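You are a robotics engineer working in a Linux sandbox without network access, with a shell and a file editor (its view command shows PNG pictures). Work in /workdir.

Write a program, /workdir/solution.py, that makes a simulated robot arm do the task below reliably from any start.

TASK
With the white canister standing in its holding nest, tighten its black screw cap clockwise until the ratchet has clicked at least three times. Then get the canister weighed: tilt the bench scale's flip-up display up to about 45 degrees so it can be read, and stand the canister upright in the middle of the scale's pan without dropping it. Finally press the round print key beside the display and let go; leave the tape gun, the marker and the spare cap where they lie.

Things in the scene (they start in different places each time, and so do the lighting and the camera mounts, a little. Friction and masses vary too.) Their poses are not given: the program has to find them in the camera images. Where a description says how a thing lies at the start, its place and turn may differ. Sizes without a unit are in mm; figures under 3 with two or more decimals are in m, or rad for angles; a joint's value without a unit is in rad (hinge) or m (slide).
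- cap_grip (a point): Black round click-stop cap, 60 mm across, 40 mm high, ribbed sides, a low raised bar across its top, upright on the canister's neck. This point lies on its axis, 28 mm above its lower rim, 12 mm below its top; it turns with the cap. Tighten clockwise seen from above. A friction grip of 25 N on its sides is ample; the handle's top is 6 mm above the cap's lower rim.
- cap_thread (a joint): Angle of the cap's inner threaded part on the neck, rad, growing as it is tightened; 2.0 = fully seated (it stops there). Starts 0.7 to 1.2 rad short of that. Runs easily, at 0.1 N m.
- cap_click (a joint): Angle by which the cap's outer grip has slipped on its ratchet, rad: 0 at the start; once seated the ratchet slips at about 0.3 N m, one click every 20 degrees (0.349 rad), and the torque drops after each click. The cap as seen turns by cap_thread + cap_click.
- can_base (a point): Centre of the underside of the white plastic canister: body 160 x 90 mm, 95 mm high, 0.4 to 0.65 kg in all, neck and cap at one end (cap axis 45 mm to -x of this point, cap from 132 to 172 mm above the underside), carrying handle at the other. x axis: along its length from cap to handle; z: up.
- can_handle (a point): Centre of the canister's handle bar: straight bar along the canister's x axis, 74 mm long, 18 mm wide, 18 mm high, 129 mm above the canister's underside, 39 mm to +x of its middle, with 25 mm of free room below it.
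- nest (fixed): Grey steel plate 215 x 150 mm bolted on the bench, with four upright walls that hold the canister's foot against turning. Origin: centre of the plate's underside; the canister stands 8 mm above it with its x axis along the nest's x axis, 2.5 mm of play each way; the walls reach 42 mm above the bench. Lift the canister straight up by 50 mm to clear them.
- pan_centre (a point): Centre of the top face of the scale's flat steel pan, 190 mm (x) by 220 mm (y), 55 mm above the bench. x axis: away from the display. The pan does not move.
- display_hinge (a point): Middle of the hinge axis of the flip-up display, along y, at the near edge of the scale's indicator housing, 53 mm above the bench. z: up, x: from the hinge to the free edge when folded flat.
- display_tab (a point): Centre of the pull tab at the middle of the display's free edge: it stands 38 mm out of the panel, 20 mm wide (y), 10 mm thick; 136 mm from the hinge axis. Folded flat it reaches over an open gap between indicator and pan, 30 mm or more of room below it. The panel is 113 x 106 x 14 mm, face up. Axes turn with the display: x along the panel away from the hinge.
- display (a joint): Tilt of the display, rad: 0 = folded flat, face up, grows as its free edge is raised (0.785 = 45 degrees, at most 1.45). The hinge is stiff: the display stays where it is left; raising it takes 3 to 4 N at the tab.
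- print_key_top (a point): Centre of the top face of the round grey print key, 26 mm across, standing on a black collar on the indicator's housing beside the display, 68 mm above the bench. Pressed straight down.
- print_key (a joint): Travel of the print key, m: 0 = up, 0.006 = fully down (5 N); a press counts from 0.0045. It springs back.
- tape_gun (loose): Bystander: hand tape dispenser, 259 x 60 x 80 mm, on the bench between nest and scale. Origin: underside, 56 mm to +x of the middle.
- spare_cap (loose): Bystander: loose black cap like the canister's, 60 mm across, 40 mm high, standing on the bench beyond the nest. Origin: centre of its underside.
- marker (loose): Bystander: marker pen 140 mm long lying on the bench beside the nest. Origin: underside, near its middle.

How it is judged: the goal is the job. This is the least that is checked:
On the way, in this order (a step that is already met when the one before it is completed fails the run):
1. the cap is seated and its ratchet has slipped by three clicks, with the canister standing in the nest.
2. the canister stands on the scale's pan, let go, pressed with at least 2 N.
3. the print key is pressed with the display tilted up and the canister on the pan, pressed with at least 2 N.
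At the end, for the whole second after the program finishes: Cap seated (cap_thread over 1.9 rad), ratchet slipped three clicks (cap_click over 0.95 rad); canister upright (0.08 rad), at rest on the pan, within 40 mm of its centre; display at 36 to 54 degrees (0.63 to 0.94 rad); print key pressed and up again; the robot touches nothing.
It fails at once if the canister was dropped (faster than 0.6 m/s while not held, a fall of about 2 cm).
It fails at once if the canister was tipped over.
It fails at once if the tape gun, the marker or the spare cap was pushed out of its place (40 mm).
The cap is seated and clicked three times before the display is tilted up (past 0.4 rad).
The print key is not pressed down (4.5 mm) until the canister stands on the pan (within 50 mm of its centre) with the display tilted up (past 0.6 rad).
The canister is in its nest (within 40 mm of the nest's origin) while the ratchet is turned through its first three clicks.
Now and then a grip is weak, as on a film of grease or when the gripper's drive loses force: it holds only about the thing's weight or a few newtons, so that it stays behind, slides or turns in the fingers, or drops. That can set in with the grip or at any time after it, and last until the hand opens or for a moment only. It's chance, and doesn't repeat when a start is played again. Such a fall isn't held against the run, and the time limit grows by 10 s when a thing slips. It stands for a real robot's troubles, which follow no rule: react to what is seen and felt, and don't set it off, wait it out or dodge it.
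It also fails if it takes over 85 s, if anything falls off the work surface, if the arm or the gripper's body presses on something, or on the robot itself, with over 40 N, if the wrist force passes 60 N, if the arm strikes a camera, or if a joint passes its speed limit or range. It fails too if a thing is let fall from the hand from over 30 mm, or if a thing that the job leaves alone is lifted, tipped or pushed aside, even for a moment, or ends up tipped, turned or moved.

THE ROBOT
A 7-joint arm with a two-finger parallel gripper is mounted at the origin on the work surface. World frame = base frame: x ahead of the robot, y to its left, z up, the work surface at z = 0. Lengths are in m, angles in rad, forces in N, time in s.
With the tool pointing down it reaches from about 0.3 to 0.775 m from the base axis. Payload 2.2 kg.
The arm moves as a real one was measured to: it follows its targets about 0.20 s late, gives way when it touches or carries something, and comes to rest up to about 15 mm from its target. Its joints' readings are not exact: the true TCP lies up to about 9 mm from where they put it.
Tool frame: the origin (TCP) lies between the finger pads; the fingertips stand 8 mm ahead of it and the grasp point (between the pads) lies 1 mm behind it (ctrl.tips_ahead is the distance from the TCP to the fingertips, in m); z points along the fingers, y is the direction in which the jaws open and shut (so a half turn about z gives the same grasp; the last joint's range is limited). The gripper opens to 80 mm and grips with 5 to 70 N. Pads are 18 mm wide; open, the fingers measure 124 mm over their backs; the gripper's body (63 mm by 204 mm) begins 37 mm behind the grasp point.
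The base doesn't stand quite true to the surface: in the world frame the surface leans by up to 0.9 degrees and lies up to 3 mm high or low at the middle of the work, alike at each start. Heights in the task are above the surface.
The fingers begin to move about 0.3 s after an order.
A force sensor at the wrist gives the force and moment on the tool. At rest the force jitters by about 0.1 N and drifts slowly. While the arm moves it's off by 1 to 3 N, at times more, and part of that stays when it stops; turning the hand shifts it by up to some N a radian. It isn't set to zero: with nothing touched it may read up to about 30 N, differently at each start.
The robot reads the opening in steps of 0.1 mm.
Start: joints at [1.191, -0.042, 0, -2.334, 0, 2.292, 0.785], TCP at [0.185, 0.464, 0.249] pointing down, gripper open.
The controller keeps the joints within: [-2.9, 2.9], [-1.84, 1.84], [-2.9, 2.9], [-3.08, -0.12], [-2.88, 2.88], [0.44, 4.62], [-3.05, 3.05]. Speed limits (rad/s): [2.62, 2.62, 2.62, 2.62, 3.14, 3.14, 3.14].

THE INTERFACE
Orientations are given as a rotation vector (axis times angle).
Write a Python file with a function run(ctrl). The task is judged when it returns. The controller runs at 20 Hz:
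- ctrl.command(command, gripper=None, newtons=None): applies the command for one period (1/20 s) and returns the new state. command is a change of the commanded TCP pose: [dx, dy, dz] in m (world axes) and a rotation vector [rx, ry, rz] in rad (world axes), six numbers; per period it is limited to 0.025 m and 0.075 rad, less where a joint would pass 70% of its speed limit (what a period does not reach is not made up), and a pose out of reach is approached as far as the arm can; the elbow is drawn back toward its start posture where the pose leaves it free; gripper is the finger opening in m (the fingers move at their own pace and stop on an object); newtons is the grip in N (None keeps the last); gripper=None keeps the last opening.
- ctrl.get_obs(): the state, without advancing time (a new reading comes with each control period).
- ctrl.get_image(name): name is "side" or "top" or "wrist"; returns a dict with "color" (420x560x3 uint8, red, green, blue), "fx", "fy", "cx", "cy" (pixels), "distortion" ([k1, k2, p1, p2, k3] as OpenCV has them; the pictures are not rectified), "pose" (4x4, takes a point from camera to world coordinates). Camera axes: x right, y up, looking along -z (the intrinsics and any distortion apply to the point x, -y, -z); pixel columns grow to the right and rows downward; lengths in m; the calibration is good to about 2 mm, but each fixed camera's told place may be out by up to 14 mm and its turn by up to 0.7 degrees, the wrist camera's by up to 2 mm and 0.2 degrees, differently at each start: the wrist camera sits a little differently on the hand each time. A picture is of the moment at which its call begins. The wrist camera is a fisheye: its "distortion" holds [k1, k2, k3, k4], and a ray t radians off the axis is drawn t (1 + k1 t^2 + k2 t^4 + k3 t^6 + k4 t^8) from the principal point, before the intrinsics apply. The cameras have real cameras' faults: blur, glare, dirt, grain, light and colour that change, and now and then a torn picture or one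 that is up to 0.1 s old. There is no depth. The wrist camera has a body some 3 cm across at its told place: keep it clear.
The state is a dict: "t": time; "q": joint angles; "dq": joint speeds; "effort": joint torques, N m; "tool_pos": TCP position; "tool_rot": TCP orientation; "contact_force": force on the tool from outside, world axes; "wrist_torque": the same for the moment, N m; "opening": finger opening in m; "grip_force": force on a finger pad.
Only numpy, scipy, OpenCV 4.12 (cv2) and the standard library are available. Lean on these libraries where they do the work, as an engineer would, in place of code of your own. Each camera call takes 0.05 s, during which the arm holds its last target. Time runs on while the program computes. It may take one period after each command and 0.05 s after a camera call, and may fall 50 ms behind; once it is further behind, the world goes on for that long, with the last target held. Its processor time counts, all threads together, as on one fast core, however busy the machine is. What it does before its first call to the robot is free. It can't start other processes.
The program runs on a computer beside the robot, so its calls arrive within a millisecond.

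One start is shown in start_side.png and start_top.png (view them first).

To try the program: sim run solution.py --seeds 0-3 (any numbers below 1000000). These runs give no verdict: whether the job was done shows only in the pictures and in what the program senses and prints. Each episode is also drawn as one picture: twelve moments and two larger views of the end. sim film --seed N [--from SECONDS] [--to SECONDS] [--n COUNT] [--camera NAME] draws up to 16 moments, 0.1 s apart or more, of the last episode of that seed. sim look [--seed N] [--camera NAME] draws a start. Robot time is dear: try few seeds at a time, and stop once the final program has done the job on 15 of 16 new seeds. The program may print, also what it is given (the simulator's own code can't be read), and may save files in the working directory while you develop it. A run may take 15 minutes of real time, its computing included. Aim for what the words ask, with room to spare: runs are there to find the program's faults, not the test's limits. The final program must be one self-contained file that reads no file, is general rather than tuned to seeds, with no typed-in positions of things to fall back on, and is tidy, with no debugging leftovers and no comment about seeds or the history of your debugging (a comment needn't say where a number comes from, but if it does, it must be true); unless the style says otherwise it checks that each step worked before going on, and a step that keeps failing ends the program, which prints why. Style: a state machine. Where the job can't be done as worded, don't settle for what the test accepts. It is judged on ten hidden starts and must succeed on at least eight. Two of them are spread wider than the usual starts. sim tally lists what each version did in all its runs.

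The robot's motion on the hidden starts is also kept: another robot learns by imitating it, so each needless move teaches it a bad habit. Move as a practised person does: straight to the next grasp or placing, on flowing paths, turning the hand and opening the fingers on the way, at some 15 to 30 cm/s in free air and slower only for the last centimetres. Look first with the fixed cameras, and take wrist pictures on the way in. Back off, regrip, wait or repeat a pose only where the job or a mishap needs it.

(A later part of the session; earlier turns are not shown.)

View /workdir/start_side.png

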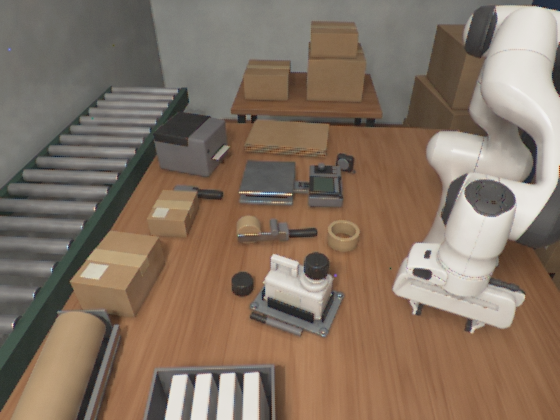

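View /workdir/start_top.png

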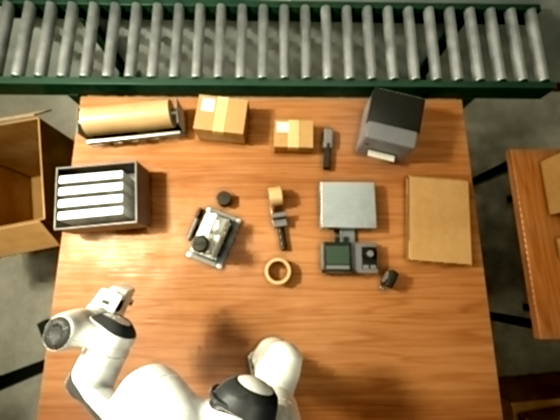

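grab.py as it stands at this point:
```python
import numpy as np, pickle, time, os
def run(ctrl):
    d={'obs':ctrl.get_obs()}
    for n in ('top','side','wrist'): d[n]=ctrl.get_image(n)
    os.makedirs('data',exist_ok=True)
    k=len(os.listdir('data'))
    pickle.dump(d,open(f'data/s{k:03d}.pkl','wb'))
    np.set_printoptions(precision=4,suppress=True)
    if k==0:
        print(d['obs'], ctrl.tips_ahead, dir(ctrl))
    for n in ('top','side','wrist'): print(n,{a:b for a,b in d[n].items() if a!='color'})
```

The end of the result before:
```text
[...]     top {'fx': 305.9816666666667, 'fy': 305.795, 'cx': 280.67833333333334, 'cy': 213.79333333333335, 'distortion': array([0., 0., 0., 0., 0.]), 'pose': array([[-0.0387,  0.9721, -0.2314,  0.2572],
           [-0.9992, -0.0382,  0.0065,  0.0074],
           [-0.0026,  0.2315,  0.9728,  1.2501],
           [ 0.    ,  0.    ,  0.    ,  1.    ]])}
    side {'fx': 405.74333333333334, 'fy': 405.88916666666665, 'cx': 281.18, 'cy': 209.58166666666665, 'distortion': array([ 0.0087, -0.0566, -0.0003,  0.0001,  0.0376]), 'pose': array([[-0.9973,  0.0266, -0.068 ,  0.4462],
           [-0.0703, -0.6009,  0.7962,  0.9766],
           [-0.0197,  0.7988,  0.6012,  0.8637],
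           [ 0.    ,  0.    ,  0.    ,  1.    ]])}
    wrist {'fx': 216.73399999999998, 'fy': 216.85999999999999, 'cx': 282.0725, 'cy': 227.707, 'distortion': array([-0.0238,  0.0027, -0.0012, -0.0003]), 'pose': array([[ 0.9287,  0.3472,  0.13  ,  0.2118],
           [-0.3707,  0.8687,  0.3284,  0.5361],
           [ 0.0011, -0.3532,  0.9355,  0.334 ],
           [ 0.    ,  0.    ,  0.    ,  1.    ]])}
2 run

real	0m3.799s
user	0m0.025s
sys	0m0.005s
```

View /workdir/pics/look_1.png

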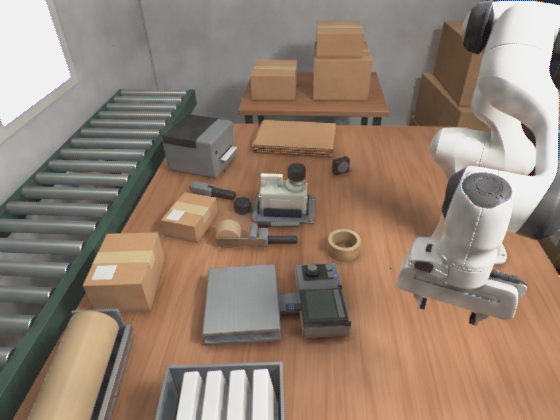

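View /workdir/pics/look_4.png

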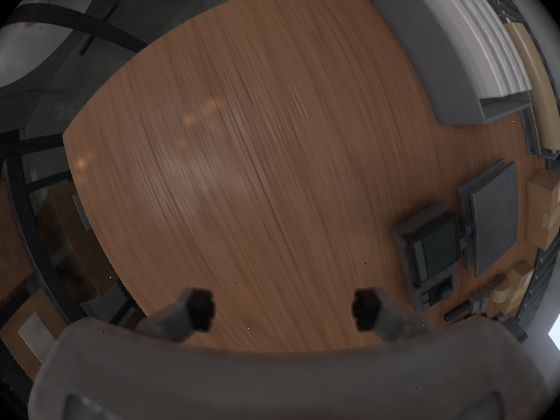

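```bash
cd /workdir; rm -rf data; cat > grab.py <<'E'
import numpy as np, pickle, os
def run(ctrl):
    d={'obs':ctrl.get_obs()}
    for n in ('top','side','wrist'): d[n]=ctrl.get_image(n)
    os.makedirs('data',exist_ok=True)
    k='%08d'%int(abs(d['top']['pose'][0,3]*1e8+d['side']['pose'][1,3]*1e7))
    pickle.dump(d,open(f'data/{k}.pkl','wb'))
    print('KEY',k)
E
sim run grab.py --seeds 0-23 > /tmp/o.txt; python3 - <<'E'
import re,os,pickle,cv2,numpy as np
t=open('/tmp/o.txt').read()
for s,k in re.findall(r'seed (\d+):.*?KEY (\d+)',t,re.S): os.rename(f'data/{k}.pkl',f'data/s{int(s):03d}.pkl')
D=[pickle.load(open(f'data/s{i:03d}.pkl','rb')) for i in range(24)]
for n,sl in(('top',np.s_[130:330,140:440]),('side',np.s_[120:380,150:410])):
    ims=[d[n]['color'][sl][...,::-1] for d in D]
    cv2.imwrite(f'/tmp/{n}.png',np.vstack([np.hstack(ims[i*6:i*6+6]) for i in range(4)]))
E
ls pics; tail -5 /tmp/o.txt
```

View /tmp/top.png

View /tmp/side.png

```text
look_1.png
look_2.png
look_3.png
look_4.png
seed 23: ran (1.45 s)
  peaks (forces smoothed over 0.04 s; joint_speed as a share of its limit): {'wrist_N': 0.05, 'joint_speed': 0.0}
  printed:
    KEY 37845157
24 run
```

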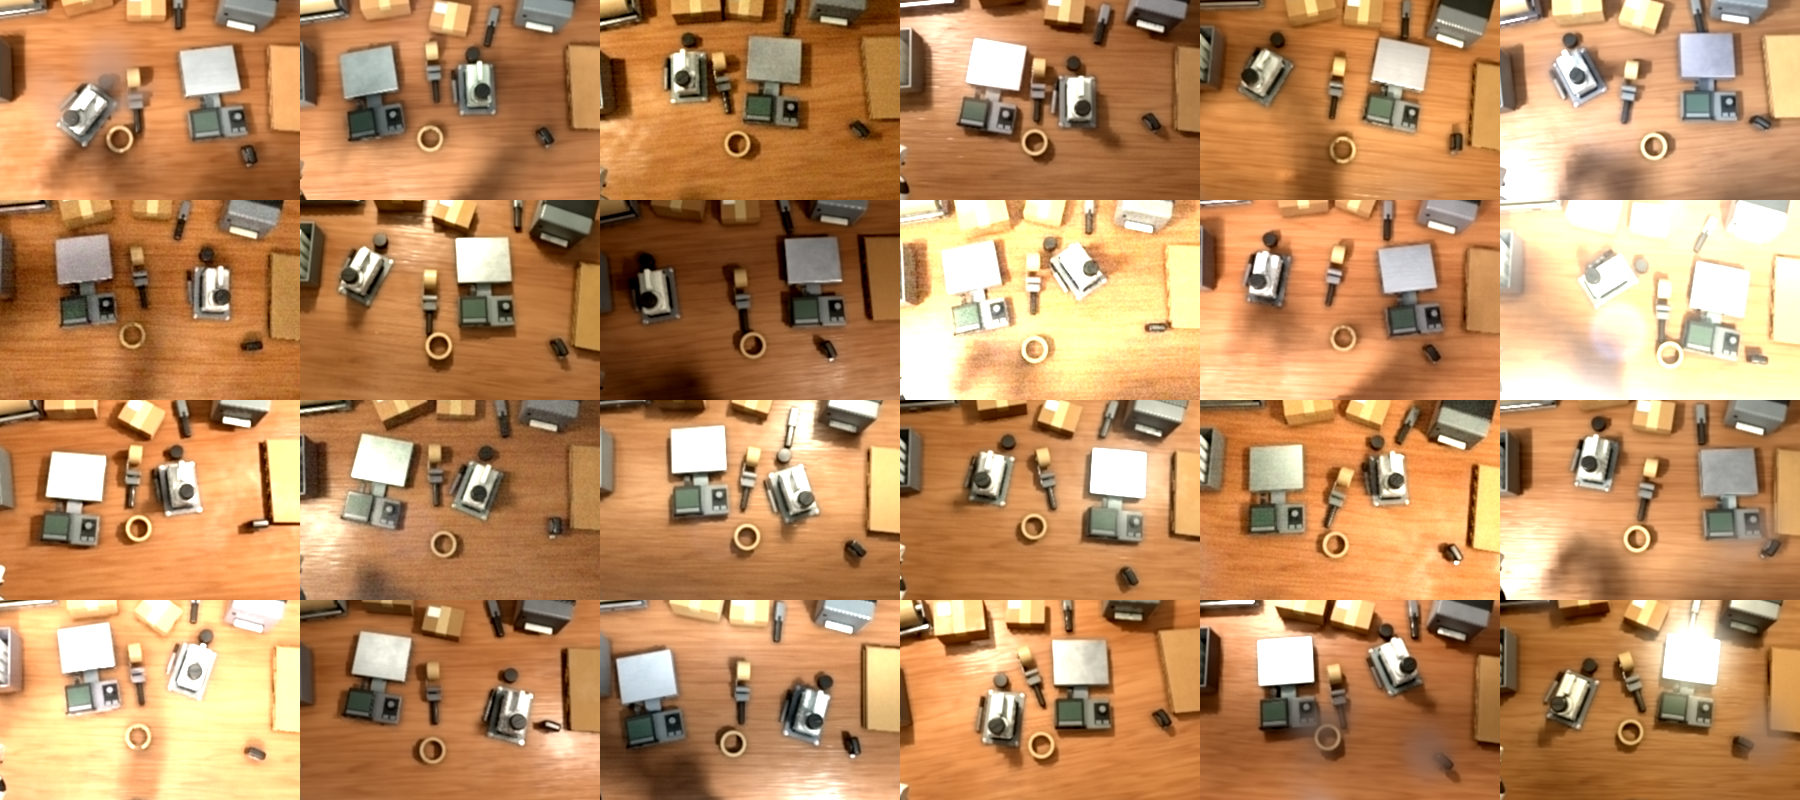

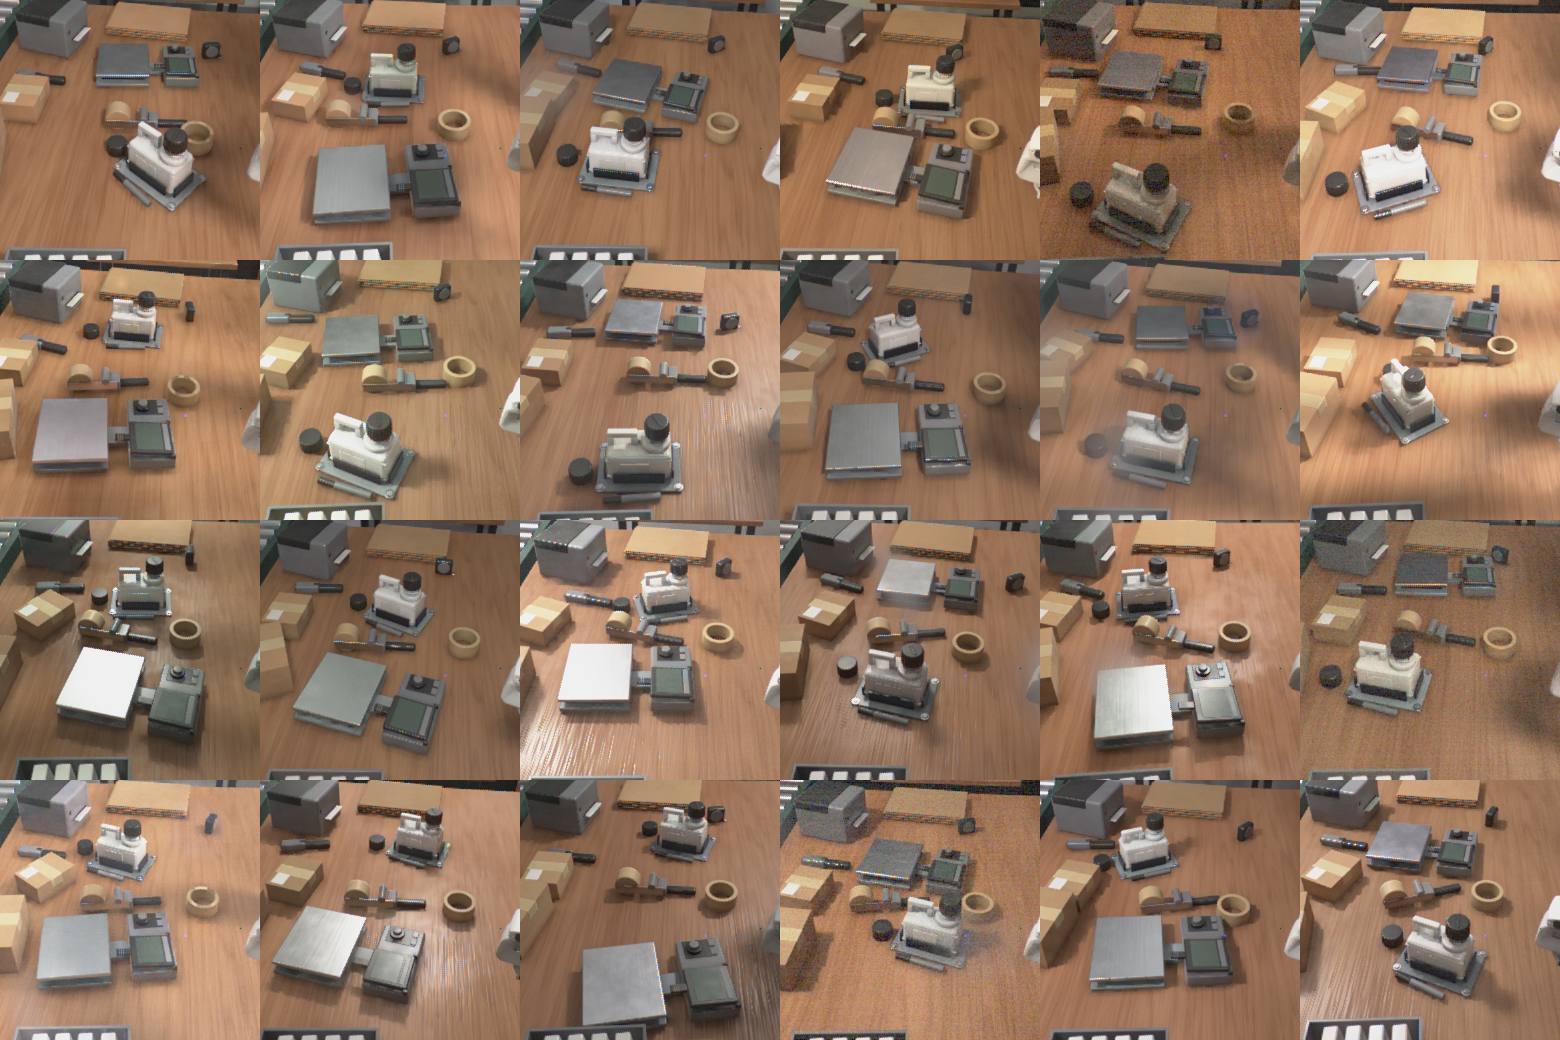

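```bash
cd /workdir; cat > cam.py <<'E'
import numpy as np, cv2, pickle
F=np.diag([1.,-1,-1])
def proj(im,P):
    P=np.asarray(P,float).reshape(-1,3);T=im['pose'];c=(P-T[:3,3])@T[:3,:3]@F
    K=np.array([[im['fx'],0,im['cx']],[0,im['fy'],im['cy']],[0,0,1]]);d=np.asarray(im['distortion'],float)
    if len(d)==4: return cv2.fisheye.projectPoints(c[None],np.zeros(3),np.zeros(3),K,d)[0].reshape(-1,2)
    return cv2.projectPoints(c,np.zeros(3),np.zeros(3),K,d)[0].reshape(-1,2)
def ray(im,uv):
    K=np.array([[im['fx'],0,im['cx']],[0,im['fy'],im['cy']],[0,0,1]]);d=np.asarray(im['distortion'],float)
    u=np.asarray(uv,float).reshape(-1,1,2)
    n=(cv2.fisheye.undistortPoints(u,K,d) if len(d)==4 else cv2.undistortPoints(u,K,d)).reshape(-1,2)
    return np.c_[n,np.ones(len(n))]@F@im['pose'][:3,:3].T
def at(im,uv,z):
    r=ray(im,uv);o=im['pose'][:3,3];return o+r*((z-o[2])/r[:,2:])
def ortho(im,c,yaw,z,sx,sy,res):
    xs=np.arange(sx[0],sx[1],res);ys=np.arange(sy[1],sy[0],-res);X,Y=np.meshgrid(xs,ys)
    P=np.stack([c[0]+X*np.cos(yaw)-Y*np.sin(yaw),c[1]+X*np.sin(yaw)+Y*np.cos(yaw),X*0+z],-1)
    uv=proj(im,P).reshape(*X.shape,2).astype(np.float32)
    return cv2.remap(im['color'],uv[...,0],uv[...,1],cv2.INTER_CUBIC)
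E
python3 -c "
from cam import *
from scipy.spatial.transform import Rotation as R
np.set_printoptions(precision=4,suppress=True)
d=pickle.load(open('data/s001.pkl','rb'))
t=d['top']
print(at(t,[[140+180,130+91]],.18),at(t,[[140+69,130+70]],.055),at(t,[[140+60,130+123]],.067))
o=d['obs'];Rt=R.from_rotvec(o['tool_rot']).as_matrix();print(Rt);T=d['wrist']['pose'];print(Rt.T@(T[:3,3]-o['tool_pos']),Rt.T@T[:3,:3])
for i in range(5):
  d=pickle.load(open(f'data/s00{i}.pkl','rb'));o=d['obs'];Rt=R.from_rotvec(o['tool_rot']).as_matrix();T=d['wrist']['pose'];print(Rt.T@(T[:3,3]-o['tool_pos']),o['q'])
"
```

```text
[[ 0.4797 -0.139   0.18  ]] [[0.6105 0.2882 0.055 ]] [[0.3953 0.3168 0.067 ]]
[[ 0.3708  0.9287  0.0003]
 [ 0.9287 -0.3708  0.0006]
 [ 0.0007  0.     -1.    ]]
[ 0.0763 -0.0021 -0.0843] [[ 0.      0.9353  0.3539]
 [ 1.      0.0004 -0.001 ]
 [-0.0011  0.3539 -0.9353]]
[ 0.0763 -0.0021 -0.0843] [ 1.1909 -0.0423  0.0001 -2.3339 -0.      2.2923  0.7854]
[ 0.0763 -0.0021 -0.0843] [ 1.1909 -0.0423  0.0001 -2.3339  0.      2.2923  0.7854]
[ 0.0763 -0.0021 -0.0843] [ 1.1909 -0.0423  0.0001 -2.3339 -0.      2.2923  0.7854]
[ 0.0763 -0.0021 -0.0843] [ 1.1909 -0.0423  0.0001 -2.3339  0.      2.2923  0.7854]
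[ 0.0763 -0.0021 -0.0843] [ 1.1909 -0.0423  0.0001 -2.3339  0.      2.2923  0.7854]
```

```bash
cd /workdir; cat > survey.py <<'E'
import numpy as np, pickle
from scipy.spatial.transform import Rotation as R
def down(psi,tilt=0): return R.from_euler('z',psi)*R.from_euler('y',-tilt)*R.from_euler('x',np.pi)
def run(ctrl):
    o=ctrl.get_obs();p=np.array(o['tool_pos']);r=R.from_rotvec(o['tool_rot']);log=[];ims=[]
    def step(p1,r1,g=None):
        nonlocal p,r
        o=ctrl.command(np.r_[p1-p,(r1*r.inv()).as_rotvec()],gripper=g);p,r=p1,r1
        log.append((p.copy(),r.as_rotvec(),o));return o
    def move(p1,r1,hold=12,g=None):
        p0,r0=p.copy(),r;p1=np.array(p1);w=(r1*r0.inv()).as_rotvec()
        n=int(max(np.linalg.norm(p1-p0)/.2,np.linalg.norm(w)/.7,.6)*20)
        for i in range(1,n+1):
            s=i/n;s=s*s*(3-2*s);step(p0+(p1-p0)*s,R.from_rotvec(w*s)*r0,g)
            if i==n//2: ims.append(('mov',ctrl.get_obs(),ctrl.get_image('wrist')))
        for i in range(hold): step(p,r)
        ims.append(('still',ctrl.get_obs(),ctrl.get_image('wrist')))
    move([.36,.31,.2],down(.1),20)
    move([.50,.29,.17],down(.1))
    move([.43,.30,.11],down(.1))
    move([.40,.22,.12],down(-.9))
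    move([.42,.40,.12],down(1.2))
    move([.42,.12,.17],down(1.3))
    move([.50,.03,.25],down(-1.0))
    move([.40,-.14,.25],down(0))
    move([.48,-.14,.22],down(0))
    move([.565,-.14,.21],down(0),g=.04)
    move([.50,-.28,.22],down(.8),g=0.0)
    pickle.dump((log,ims),open('data/survey1.pkl','wb'))
E
sim run survey.py --seeds 1; python3 - <<'E'
import pickle,cv2,numpy as np
from scipy.spatial.transform import Rotation as R
np.set_printoptions(precision=2,suppress=True,linewidth=200)
log,ims=pickle.load(open('data/survey1.pkl','rb'))
S=[i[2]['color'][...,::-1] for i in ims if i[0]=='still'];S.append(ims[12][2]['color'][...,::-1])
cv2.imwrite('/tmp/a.png',np.vstack([np.hstack(S[i*3:i*3+3]) for i in range(4)]))
for p,r,o in log[:130:2]+log[130::8]:
    print('%.2f'%o['t'],p*1e3,(o['tool_pos']-p)*1e3,np.degrees((R.from_rotvec(o['tool_rot'])*R.from_rotvec(r).inv()).as_rotvec()),o['contact_force'],o['wrist_torque'],o['opening'])
E
```

View /tmp/a.png

```text
seed 1: ran (25.0 s)
  peaks (forces smoothed over 0.04 s; joint_speed as a share of its limit): {'wrist_N': 1.57, 'joint_speed': 0.44}
seed 1 drawn, picture: /workdir/pics/film_27_1.png
1 run
0.05 [185.96 464.03 249.46] [-0.53  0.47  0.15] [ 0.   -0.    0.19] [ 1.4  -9.41 -4.16] [-0.11  0.03 -0.11] 0.08046
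0.15 [190.02 460.45 248.31] [-4.57  4.06  1.31] [ 0.   -0.    1.64] [ 1.33 -9.28 -4.26] [-0.11  0.05 -0.11] 0.08046
0.25 [197.59 453.75 246.16] [-11.11  10.21   3.32] [-0.01  0.01  4.14] [ 1.28 -8.76 -4.73] [-0.06  0.09 -0.1 ] 0.08046
0.35 [208.11 444.43 243.17] [-17.38  16.52   5.06] [-0.16  0.09  6.54] [ 0.43 -8.75 -3.46] [-0.05  0.1  -0.1 ] 0.08046
0.45 [221.03 433.   239.49] [-22.08  21.54   5.9 ] [-0.47  0.29  8.52] [ 0.05 -8.71 -3.86] [-0.04  0.09 -0.11] 0.08046
0.55 [235.77 419.95 235.3 ] [-24.97  25.37   6.08] [-0.8   0.55 10.07] [ 1.48 -7.   -3.04] [-0.04  0.08 -0.11] 0.08046
0.65 [251.78 405.78 230.76] [-26.34  28.42   5.82] [-0.93  0.73 11.2 ] [ 1.08 -8.82 -5.75] [-0.04  0.05 -0.12] 0.08046
0.75 [268.49 390.99 226.01] [-26.84  30.26   5.3 ] [-0.97  0.88 11.94] [ 1.59 -8.3  -6.93] [-0.04  0.05 -0.13] 0.08046
0.90 [285.35 376.07 221.22] [-19.51  24.16   2.68] [-0.97  1.05 10.16] [ 1.48 -9.3  -4.49] [-0.1  -0.04 -0.14] 0.08046
1.00 [301.78 361.53 216.55] [-23.27  27.     3.73] [-0.9   1.12 11.37] [ 0.76 -9.76 -2.85] [-0.02  0.04 -0.14] 0.08046
1.10 [317.22 347.86 212.16] [-25.43  28.08   4.67] [-0.78  1.13 11.55] [-1.17 -8.99 -4.47] [-0.01  0.06 -0.15] 0.08046
1.20 [331.12 335.56 208.21] [-24.66  25.97   5.42] [-0.64  1.13 10.98] [ 0.69 -9.26 -5.08] [-0.03  0.03 -0.16] 0.08046
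1.30 [342.91 325.12 204.86] [-21.81  21.39   6.16] [-0.5   1.09  9.86] [ 0.14 -9.5  -2.2 ] [-0.05 -0.01 -0.15] 0.08046
1.40 [352.03 317.05 202.26] [-17.89  15.65   6.72] [-0.37  1.02  8.3 ] [ 1.84 -9.22 -4.77] [-0.07 -0.   -0.16] 0.08046
1.50 [357.91 311.85 200.59] [-13.07   9.66   6.44] [-0.3   0.96  6.37] [ 0.69 -9.97 -4.46] [-0.06 -0.02 -0.16] 0.08046
1.60 [360. 310. 200.] [-7.25  3.51  5.  ] [-0.31  0.91  4.05] [ 0.14 -8.26 -5.47] [-0.06 -0.02 -0.16] 0.08046
1.70 [360. 310. 200.] [-2.66 -1.21  3.09] [-0.36  0.89  2.15] [  0.18 -10.18  -4.7 ] [-0.06 -0.03 -0.15] 0.08046
1.80 [360. 310. 200.] [-0.98 -3.02  1.83] [-0.42  0.91  1.29] [ 0.03 -9.22 -3.85] [-0.04 -0.   -0.15] 0.08046
1.90 [360. 310. 200.] [-0.86 -3.12  1.35] [-0.44  0.91  0.97] [ 0.43 -9.36 -4.09] [-0.02  0.01 -0.16] 0.08046
2.00 [360. 310. 200.] [-1.21 -2.67  1.33] [-0.44  0.9   0.86] [ 0.25 -9.29 -4.16] [-0.02  0.02 -0.15] 0.08046
2.10 [360. 310. 200.] [-1.5  -2.31  1.35] [-0.45  0.89  0.82] [ 0.28 -9.23 -3.97] [-0.01  0.02 -0.15] 0.08046
2.20 [360. 310. 200.] [-1.56 -2.23  1.36] [-0.45  0.89  0.81] [ 0.27 -9.37 -4.31] [-0.01  0.02 -0.15] 0.08046
2.30 [360. 310. 200.] [-1.48 -2.32  1.37] [-0.46  0.88  0.79] [ 0.49 -9.18 -4.26] [-0.01  0.02 -0.15] 0.08046
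2.40 [360. 310. 200.] [-1.39 -2.42  1.38] [-0.46  0.88  0.78] [ 0.13 -9.35 -4.09] [-0.01  0.02 -0.15] 0.08046
2.50 [360. 310. 200.] [-1.35 -2.46  1.38] [-0.47  0.87  0.77] [ 0.22 -9.22 -4.27] [-0.    0.03 -0.15] 0.08046
2.60 [360. 310. 200.] [-1.34 -2.47  1.39] [-0.47  0.87  0.77] [ 0.17 -9.27 -4.47] [-0.01  0.03 -0.15] 0.08046
2.75 [367.76 308.89 198.34] [-9.08 -1.37  3.07] [-0.47  0.86  0.77] [ 0.17 -9.23 -4.24] [-0.01  0.03 -0.15] 0.08046
2.85 [387.76 306.03 194.05] [-28.02   0.9    7.14] [-0.42  0.78  0.64] [-0.13 -8.89 -3.95] [ 0.03  0.09 -0.15] 0.08046
2.95 [415.1  302.13 188.19] [-49.56   2.42  11.88] [-0.31  0.56  0.07] [-2.45 -9.57 -3.93] [-0.    0.18 -0.17] 0.08046
3.10 [444.9  297.87 181.81] [-53.36   0.04  15.71] [-0.33  0.04 -0.27] [-0.07 -9.65 -4.44] [-0.01  0.07 -0.14] 0.08046
3.20 [472.24 293.97 175.95] [-58.07  -1.85  18.01] [-0.54 -0.25 -0.39] [ 1.49 -9.51 -5.8 ] [-0.03  0.07 -0.15] 0.08046
3.30 [492.24 291.11 171.66] [-54.42  -3.36  17.73] [-0.56 -0.46 -0.43] [-0.03 -8.64 -4.93] [-0.02  0.08 -0.15] 0.08046
3.40 [500. 290. 170.] [-37.79  -5.73  14.04] [-0.5  -0.72 -0.46] [  1.39 -10.38  -4.  ] [-0.02 -0.01 -0.15] 0.08046
3.50 [500. 290. 170.] [-17.77  -8.5    7.81] [-0.58 -0.91 -0.5 ] [ 0.87 -9.42 -4.83] [-0.03 -0.07 -0.14] 0.08046
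3.60 [500. 290. 170.] [-6.54 -9.69  1.94] [-0.8  -0.95 -0.53] [ 1.37 -9.85 -5.88] [-0.04 -0.04 -0.15] 0.08046
3.70 [500. 290. 170.] [-2.69 -8.57 -1.71] [-0.97 -0.91 -0.48] [ 0.6  -9.76 -5.39] [-0.02  0.02 -0.15] 0.08046
3.80 [500. 290. 170.] [-2.37 -6.11 -2.76] [-0.96 -0.89 -0.29] [ 0.8  -9.07 -4.64] [ 0.02  0.07 -0.15] 0.08046
3.90 [500. 290. 170.] [-2.73 -4.17 -2.39] [-0.86 -0.91 -0.12] [-0.3  -9.02 -4.25] [ 0.01  0.07 -0.15] 0.08046
4.00 [500. 290. 170.] [-2.72 -3.33 -2.09] [-0.77 -0.91 -0.07] [ 0.13 -9.06 -4.27] [ 0.01  0.06 -0.15] 0.08046
4.15 [494.81 290.74 165.56] [ 2.71 -4.18  2.4 ] [-0.67 -0.87 -0.12] [ 0.37 -9.41 -4.19] [-0.01  0.06 -0.15] 0.08046
4.25 [481.85 292.59 154.44] [15.4  -5.71 13.26] [-0.63 -0.81 -0.1 ] [ 0.64 -9.99 -4.11] [-0.04  0.01 -0.15] 0.08046
4.35 [465. 295. 140.] [28.07 -6.65 24.5 ] [-0.75 -0.41  0.21] [ 1.77 -9.75 -2.65] [-0.04 -0.02 -0.15] 0.08046
4.50 [448.15 297.41 125.56] [28.55 -5.68 24.1 ] [-0.87  0.33  0.84] [ 0.43 -8.49 -3.17] [ 0.    0.05 -0.15] 0.08046
4.60 [435.19 299.26 114.44] [29.38 -5.62 23.23] [-0.84  0.54  0.96] [ 1.89 -9.96 -2.8 ] [-0.01 -0.01 -0.15] 0.08046
4.70 [430. 300. 110.] [20.95 -4.43 14.9 ] [-0.81  0.65  0.99] [  1.36 -10.78  -5.54] [-0.01  0.04 -0.14] 0.08046
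4.80 [430. 300. 110.] [ 8.59 -2.7   4.22] [-0.83  0.79  1.03] [-0.5  -9.26 -4.44] [ 0.02  0.11 -0.15] 0.08046
4.90 [430. 300. 110.] [ 1.77 -1.94 -1.07] [-0.86  0.89  1.04] [-0.75 -9.19 -4.7 ] [ 0.01  0.12 -0.15] 0.08046
5.00 [430. 300. 110.] [ 0.6  -1.99 -2.05] [-0.84  0.88  1.  ] [  0.17 -10.18  -4.27] [-0.04  0.03 -0.15] 0.08046
5.10 [430. 300. 110.] [ 0.82 -1.85 -1.95] [-0.8   0.82  0.97] [ 0.46 -9.14 -4.39] [ 0.01  0.01 -0.16] 0.08046
5.20 [430. 300. 110.] [ 0.91 -1.79 -1.91] [-0.78  0.79  0.95] [ 0.29 -9.12 -4.11] [ 0.01  0.03 -0.15] 0.08046
5.30 [430. 300. 110.] [ 0.93 -1.78 -1.9 ] [-0.78  0.79  0.93] [ 0.44 -9.42 -3.99] [-0.01  0.01 -0.15] 0.08046
5.45 [429.56 298.83 110.15] [ 1.38 -0.61 -2.04] [-0.77  0.79  1.73] [ 0.37 -9.32 -4.11] [-0.01  0.02 -0.15] 0.08046
5.55 [428.34 295.57 110.55] [ 2.61  2.64 -2.45] [-0.76  0.8   3.76] [ 0.69 -9.31 -3.84] [ 0.    0.03 -0.14] 0.08046
5.65 [426.46 290.55 111.18] [ 4.52  7.23 -3.25] [-0.75  0.83  6.13] [ 0.72 -9.04 -4.63] [ 0.02  0.01 -0.13] 0.08046
5.75 [424.05 284.14 111.98] [ 6.57 11.86 -5.08] [-0.77  0.88  8.38] [ 0.51 -7.5  -4.44] [ 0.05  0.02 -0.14] 0.08046
5.85 [421.25 276.68 112.92] [ 8.61 15.07 -7.42] [-0.88  0.94 10.27] [ 0.15 -8.78 -4.54] [ 0.05  0.01 -0.15] 0.08046
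5.95 [418.19 268.51 113.94] [10.61 16.53 -9.21] [-1.01  0.98 11.7 ] [-0.97 -8.67 -5.06] [ 0.06  0.02 -0.13] 0.08046
6.05 [415. 260. 115.] [ 12.34  16.71 -10.12] [-1.14  1.   12.63] [  0.81 -10.07  -3.12] [ 0.04  0.   -0.13] 0.08046
6.20 [411.81 251.49 116.06] [12.37 12.18 -9.67] [-1.3   0.99 10.99] [-0.69 -8.12 -3.8 ] [ 0.03 -0.   -0.11] 0.08046
6.30 [408.75 243.32 117.08] [13.06 13.31 -9.33] [-1.3   1.01 12.13] [ 0.45 -8.87 -4.85] [ 0.07 -0.01 -0.11] 0.08046
6.40 [405.95 235.86 118.02] [13.19 13.21 -9.16] [-1.33  1.02 12.07] [ 0.04 -7.16 -3.51] [ 0.06 -0.02 -0.1 ] 0.08046
6.50 [403.54 229.45 118.82] [12.67 11.7  -9.02] [-1.37  1.04 11.2 ] [ 0.18 -9.53 -4.97] [ 0.05 -0.02 -0.1 ] 0.08046
6.60 [401.66 224.43 119.45] [11.57  9.26 -8.7 ] [-1.38  1.06  9.68] [-0.49 -8.6  -5.03] [ 0.05 -0.03 -0.09] 0.08046
6.70 [400.44 221.17 119.85] [ 9.89  6.31 -8.11] [-1.36  1.06  7.62] [ -1.91 -10.92  -3.49] [ 0.04 -0.03 -0.09] 0.08046
6.80 [400. 220. 120.] [ 7.64  3.04 -7.28] [-1.33  1.06  5.06] [-0.86 -8.12 -5.66] [ 0.04 -0.04 -0.07] 0.08046
6.90 [400. 220. 120.] [ 5.39  0.68 -6.4 ] [-1.28  1.04  2.91] [-0.31 -8.85 -4.61] [ 0.04 -0.03 -0.07] 0.08046
7.30 [400. 220. 120.] [ 3.29 -0.63 -5.24] [-1.18  1.    1.2 ] [-0.43 -8.8  -4.44] [ 0.07 -0.06 -0.05] 0.08046
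7.75 [400.56 225.04 120.  ] [ 2.18 -4.59 -5.42] [-1.05  1.05 -2.17] [-0.31 -9.39 -3.45] [ 0.04 -0.06 -0.06] 0.08046
8.15 [402.76 244.83 120.  ] [ -5.59 -11.82  -4.95] [-0.72  1.   -8.09] [ 0.22 -9.55 -4.16] [ 0.03 -0.03 -0.07] 0.08046
8.55 [406.09 274.85 120.  ] [ -8.56 -16.45   1.85] [  0.4    0.23 -11.51] [-0.7  -8.28 -4.24] [-0.01  0.01 -0.11] 0.08046
8.95 [410. 310. 120.] [ -9.1  -18.66   2.04] [  0.72  -0.14 -12.94] [-0.68 -9.23 -5.02] [-0.03  0.05 -0.14] 0.08046
9.40 [413.91 345.15 120.  ] [ -8.57 -18.92   2.13] [  0.68  -0.18 -12.5 ] [-0.04 -9.06 -5.3 ] [-0.07  0.06 -0.16] 0.08046
9.80 [417.24 375.17 120.  ] [ -8.24 -16.04   2.39] [  0.68  -0.2  -10.65] [  1.19 -10.37  -2.23] [-0.09  0.05 -0.15] 0.08046
10.20 [419.44 394.96 120.  ] [ -6.43 -11.16   1.85] [ 0.71 -0.16 -7.03] [ 1.56 -8.94 -3.09] [-0.1   0.05 -0.13] 0.08046
10.60 [420. 400. 120.] [-2.97 -5.18  0.97] [ 0.84 -0.04 -2.16] [ 2.39 -9.26 -4.53] [-0.13  0.02 -0.11] 0.08046
11.00 [420. 400. 120.] [-3.1  -3.22  0.42] [ 0.72 -0.15 -1.06] [ 1.68 -9.57 -4.22] [-0.14  0.04 -0.11] 0.08046
11.45 [420.   366.94 125.9 ] [ 0.21 26.16 -6.12] [ 0.32 -0.46 -1.2 ] [ 1.39 -9.12 -4.26] [-0.05  0.07 -0.11] 0.08046
11.85 [420. 260. 145.] [ 11.8   61.34 -21.05] [-1.41  0.38 -1.45] [ 0.28 -8.46 -2.59] [-0.03  0.02 -0.11] 0.08046
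12.30 [420.   153.06 164.1 ] [ 12.45  47.37 -15.91] [-1.65  0.8  -1.39] [ 2.75 -9.35 -3.58] [-0.09  0.   -0.11] 0.08046
12.70 [420. 120. 170.] [ 9.06  2.27 -5.78] [-1.27  0.37 -0.72] [  1.24 -10.41  -2.64] [-0.23  0.01 -0.1 ] 0.08046
13.10 [420. 120. 170.] [ 5.5  -1.23 -3.93] [-1.18  0.31 -0.41] [ 1.75 -9.22 -4.22] [-0.12  0.02 -0.1 ] 0.08046
13.55 [421.92 117.84 171.92] [ 3.43  1.41 -5.86] [-1.13  0.35  2.74] [ 1.75 -8.91 -4.02] [-0.09  0.01 -0.1 ] 0.08046
13.95 [429.54 109.27 179.54] [ -1.04   2.6  -10.51] [-0.86  0.08  8.18] [ 0.86 -8.72 -4.52] [-0.11  0.04 -0.11] 0.08046
14.35 [441.29  96.05 191.29] [ -4.77   3.94 -13.35] [-0.77 -0.43 11.32] [ 0.89 -9.49 -3.81] [-0.09  0.07 -0.13] 0.08046
14.75 [455.39  80.18 205.39] [ -5.78   4.67 -14.02] [-0.83 -0.4  12.98] [ 1.32 -9.53 -5.11] [-0.06  0.07 -0.15] 0.08046
15.20 [470.06  63.69 220.06] [ -6.17   4.49 -13.94] [-0.91 -0.33 12.84] [ -0.26 -10.07  -5.92] [-0.    0.07 -0.14] 0.08046
15.60 [483.49  48.57 233.49] [ -6.53   3.33 -12.23] [-0.98 -0.33 11.94] [-0.92 -9.38 -4.51] [ 0.01  0.04 -0.12] 0.08046
16.00 [493.9   36.86 243.9 ] [-6.54  1.43 -8.96] [-1.02 -0.39  9.25] [ 0.35 -9.89 -3.77] [ 0.03 -0.   -0.09] 0.08046
16.40 [499.5   30.56 249.5 ] [-5.52 -1.22 -4.97] [-1.   -0.49  5.07] [-0.38 -8.18 -4.1 ] [ 0.04 -0.01 -0.07] 0.08046
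16.80 [500.  30. 250.] [-4.05 -3.13 -2.4 ] [-0.96 -0.53  1.52] [-0.5  -8.4  -4.25] [ 0.04 -0.01 -0.05] 0.08046
17.25 [499.63  29.36 250.  ] [-3.72 -2.33 -2.52] [-0.96 -0.52  1.11] [-0.47 -8.3  -4.25] [ 0.04 -0.02 -0.05] 0.08046
17.65 [475.65 -11.4  250.  ] [18.85 27.06 -3.75] [-0.97 -0.18 -8.51] [-0.68 -8.21 -4.09] [ 0.12 -0.06 -0.07] 0.08046
18.10 [434.17 -81.9  250.  ] [27.65 26.35 -6.66] [ -0.15   0.84 -11.57] [ 1.06 -9.   -4.  ] [-0.04 -0.01 -0.11] 0.08046
18.50 [ 403.2  -134.56  250.  ] [20.82 18.64 -4.89] [ 0.41  0.81 -8.74] [-1.05 -9.26 -2.98] [-0.1   0.04 -0.12] 0.08046
18.90 [ 400. -140.  250.] [ 6.38  0.24 -3.48] [ 0.7   0.52 -1.64] [ 0.15 -9.89 -3.77] [-0.08  0.04 -0.14] 0.08046
19.35 [ 401.57 -140.    249.41] [ 4.35  0.93 -2.7 ] [ 0.28  0.63 -0.88] [ 0.38 -9.35 -4.39] [-0.05  0.04 -0.15] 0.08046
19.80 [ 467.5  -140.    224.69] [-41.77   3.19  16.94] [-0.64  0.01  0.09] [  1.05 -10.39  -4.05] [-0.02  0.11 -0.14] 0.08046
20.20 [ 480. -140.  220.] [-9.15  2.68  0.45] [-0.88  0.78  0.38] [ 0.61 -8.29 -3.89] [-0.02 -0.02 -0.15] 0.08046
20.65 [ 481.67 -140.    219.8 ] [-7.22  0.34 -1.18] [-0.96  0.89  0.23] [ 0.37 -9.48 -4.32] [-0.03  0.02 -0.15] 0.08046
21.10 [ 551.72 -140.    211.56] [-43.26   1.78   9.71] [-1.14 -0.41  0.71] [-0.03 -9.14 -4.24] [-0.    0.1  -0.14] 0.0648
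21.50 [ 565. -140.  210.] [-6.73  0.43 -0.87] [-1.3  -0.46  1.36] [ 0.24 -9.28 -4.92] [-0.    0.01 -0.14] 0.040095
21.95 [ 564.61 -140.84  210.06] [-3.04 -0.43 -2.19] [-1.18 -0.33  0.98] [ 0.31 -9.23 -4.28] [-0.02  0.05 -0.15] 0.03996
22.35 [ 541.27 -191.12  213.65] [15.09 31.86 -5.97] [ -1.06  -0.31 -10.08] [-0.29 -9.59 -3.39] [ 0.05  0.04 -0.17] 0.029160000000000002
22.80 [ 508.55 -261.59  218.69] [18.7  24.79 -9.19] [ -1.05  -0.08 -11.04] [ 0.23 -8.63 -4.03] [-0.07  0.04 -0.15] 0.000405
23.20 [ 500. -280.  220.] [ 2.73 -4.4  -6.56] [-1.06  0.01 -2.07] [ 1.63 -9.93 -4.3 ] [-0.17  0.11 -0.13] 0.000405
23.60 [ 500. -280.  220.] [ 4.38 -1.35 -6.52] [-0.97 -0.02 -0.6 ] [ 1.16 -9.3  -4.1 ] [-0.09  0.05 -0.15] 0.000405
```

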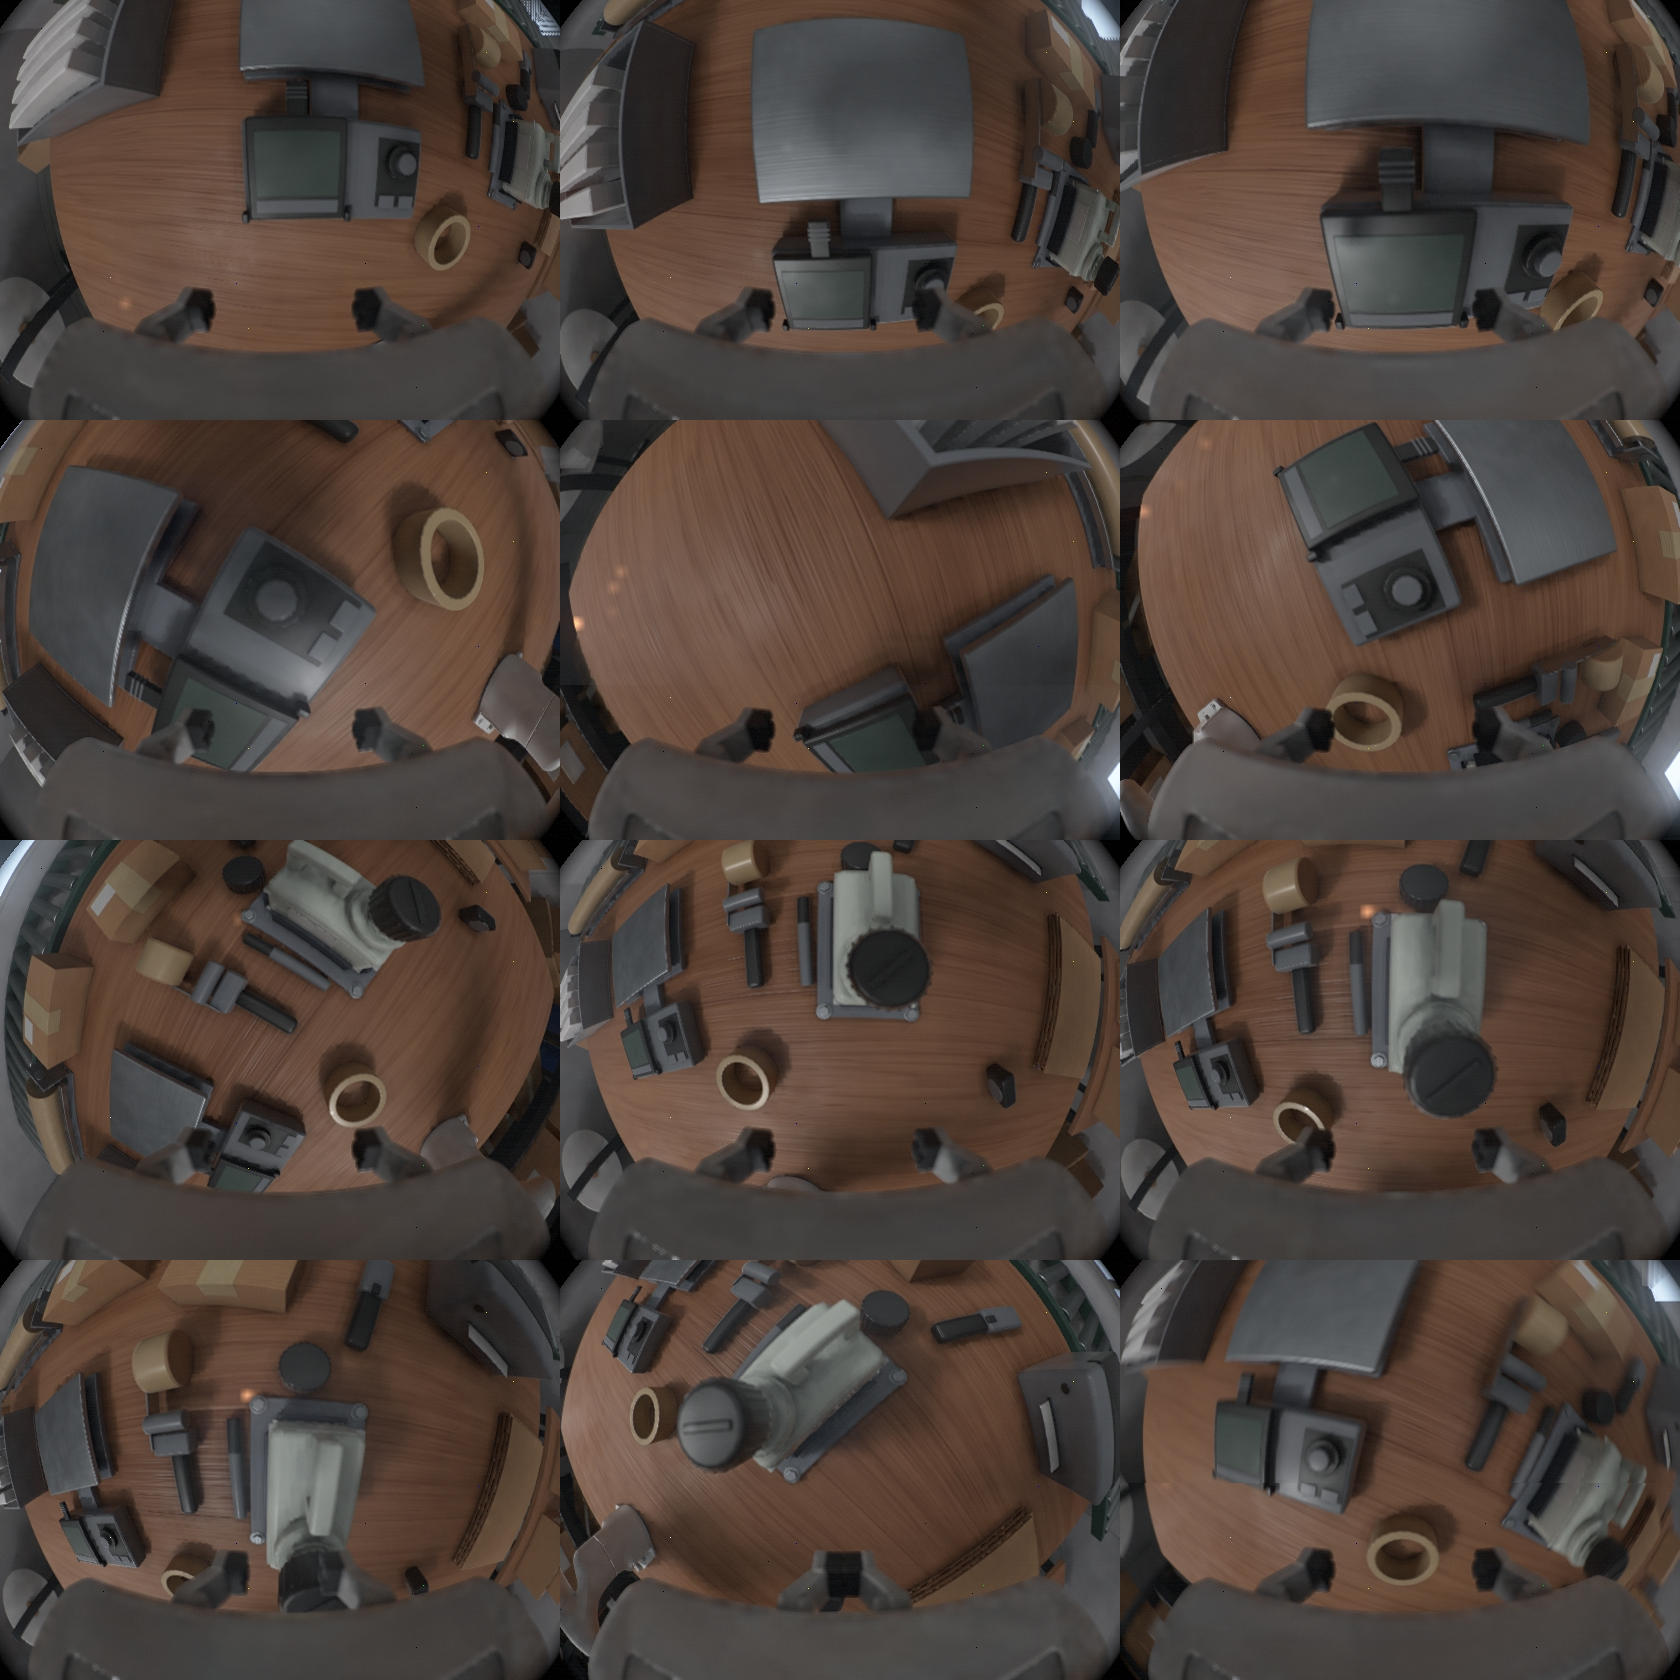

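```bash
cd /workdir; cat > o1.py <<'E'
from cam import *
log,ims=pickle.load(open('data/survey1.pkl','rb'))
S=[i[2] for i in ims if i[0]=='still']
def grid(a,sx,sy,res):
    a=(255*(a/255.)**0.6).astype(np.uint8)[...,::-1].copy()
    for x in np.arange(np.ceil(sx[0]/.02)*.02,sx[1],.02):
        u=int(round((x-sx[0])/res));cv2.line(a,(u,0),(u,8),(0,255,255));cv2.putText(a,'%d'%round(x*1e3),(u-10,20),0,.35,(0,255,255))
        for y in np.arange(np.ceil(sy[0]/.02)*.02,sy[1],.02):
            v=int(round((sy[1]-y)/res));a[max(v-1,0):v+1,max(u-1,0):u+1]=(0,255,255);cv2.putText(a,'%d'%round(y*1e3),(0,v+3),0,.35,(0,255,255))
    return a
if __name__=='__main__':
  print(at(S[1],[[200,201],[410,196],[192,33],[405,35]],.055))
  sx=(-.32,.12);sy=(-.13,.13);res=.0005
  c=(.607,.272);yaw=.135
  o=[grid(ortho(S[i],c,yaw,z,sx,sy,res),sx,sy,res) for i,z in((0,.06),(1,.055),(2,.06),(5,.05),(3,.05),(5,.068))]
  cv2.imwrite('/tmp/a.png',np.vstack([np.hstack(o[i*2:i*2+2]) for i in range(3)]))
E
python3 o1.py
```

View /tmp/a.png

```text
[[0.52079628 0.36998298 0.055     ]
 [0.54931029 0.15402693 0.055     ]
 [0.70311652 0.40003102 0.055     ]
 [0.74104234 0.17296467 0.055     ]]
```

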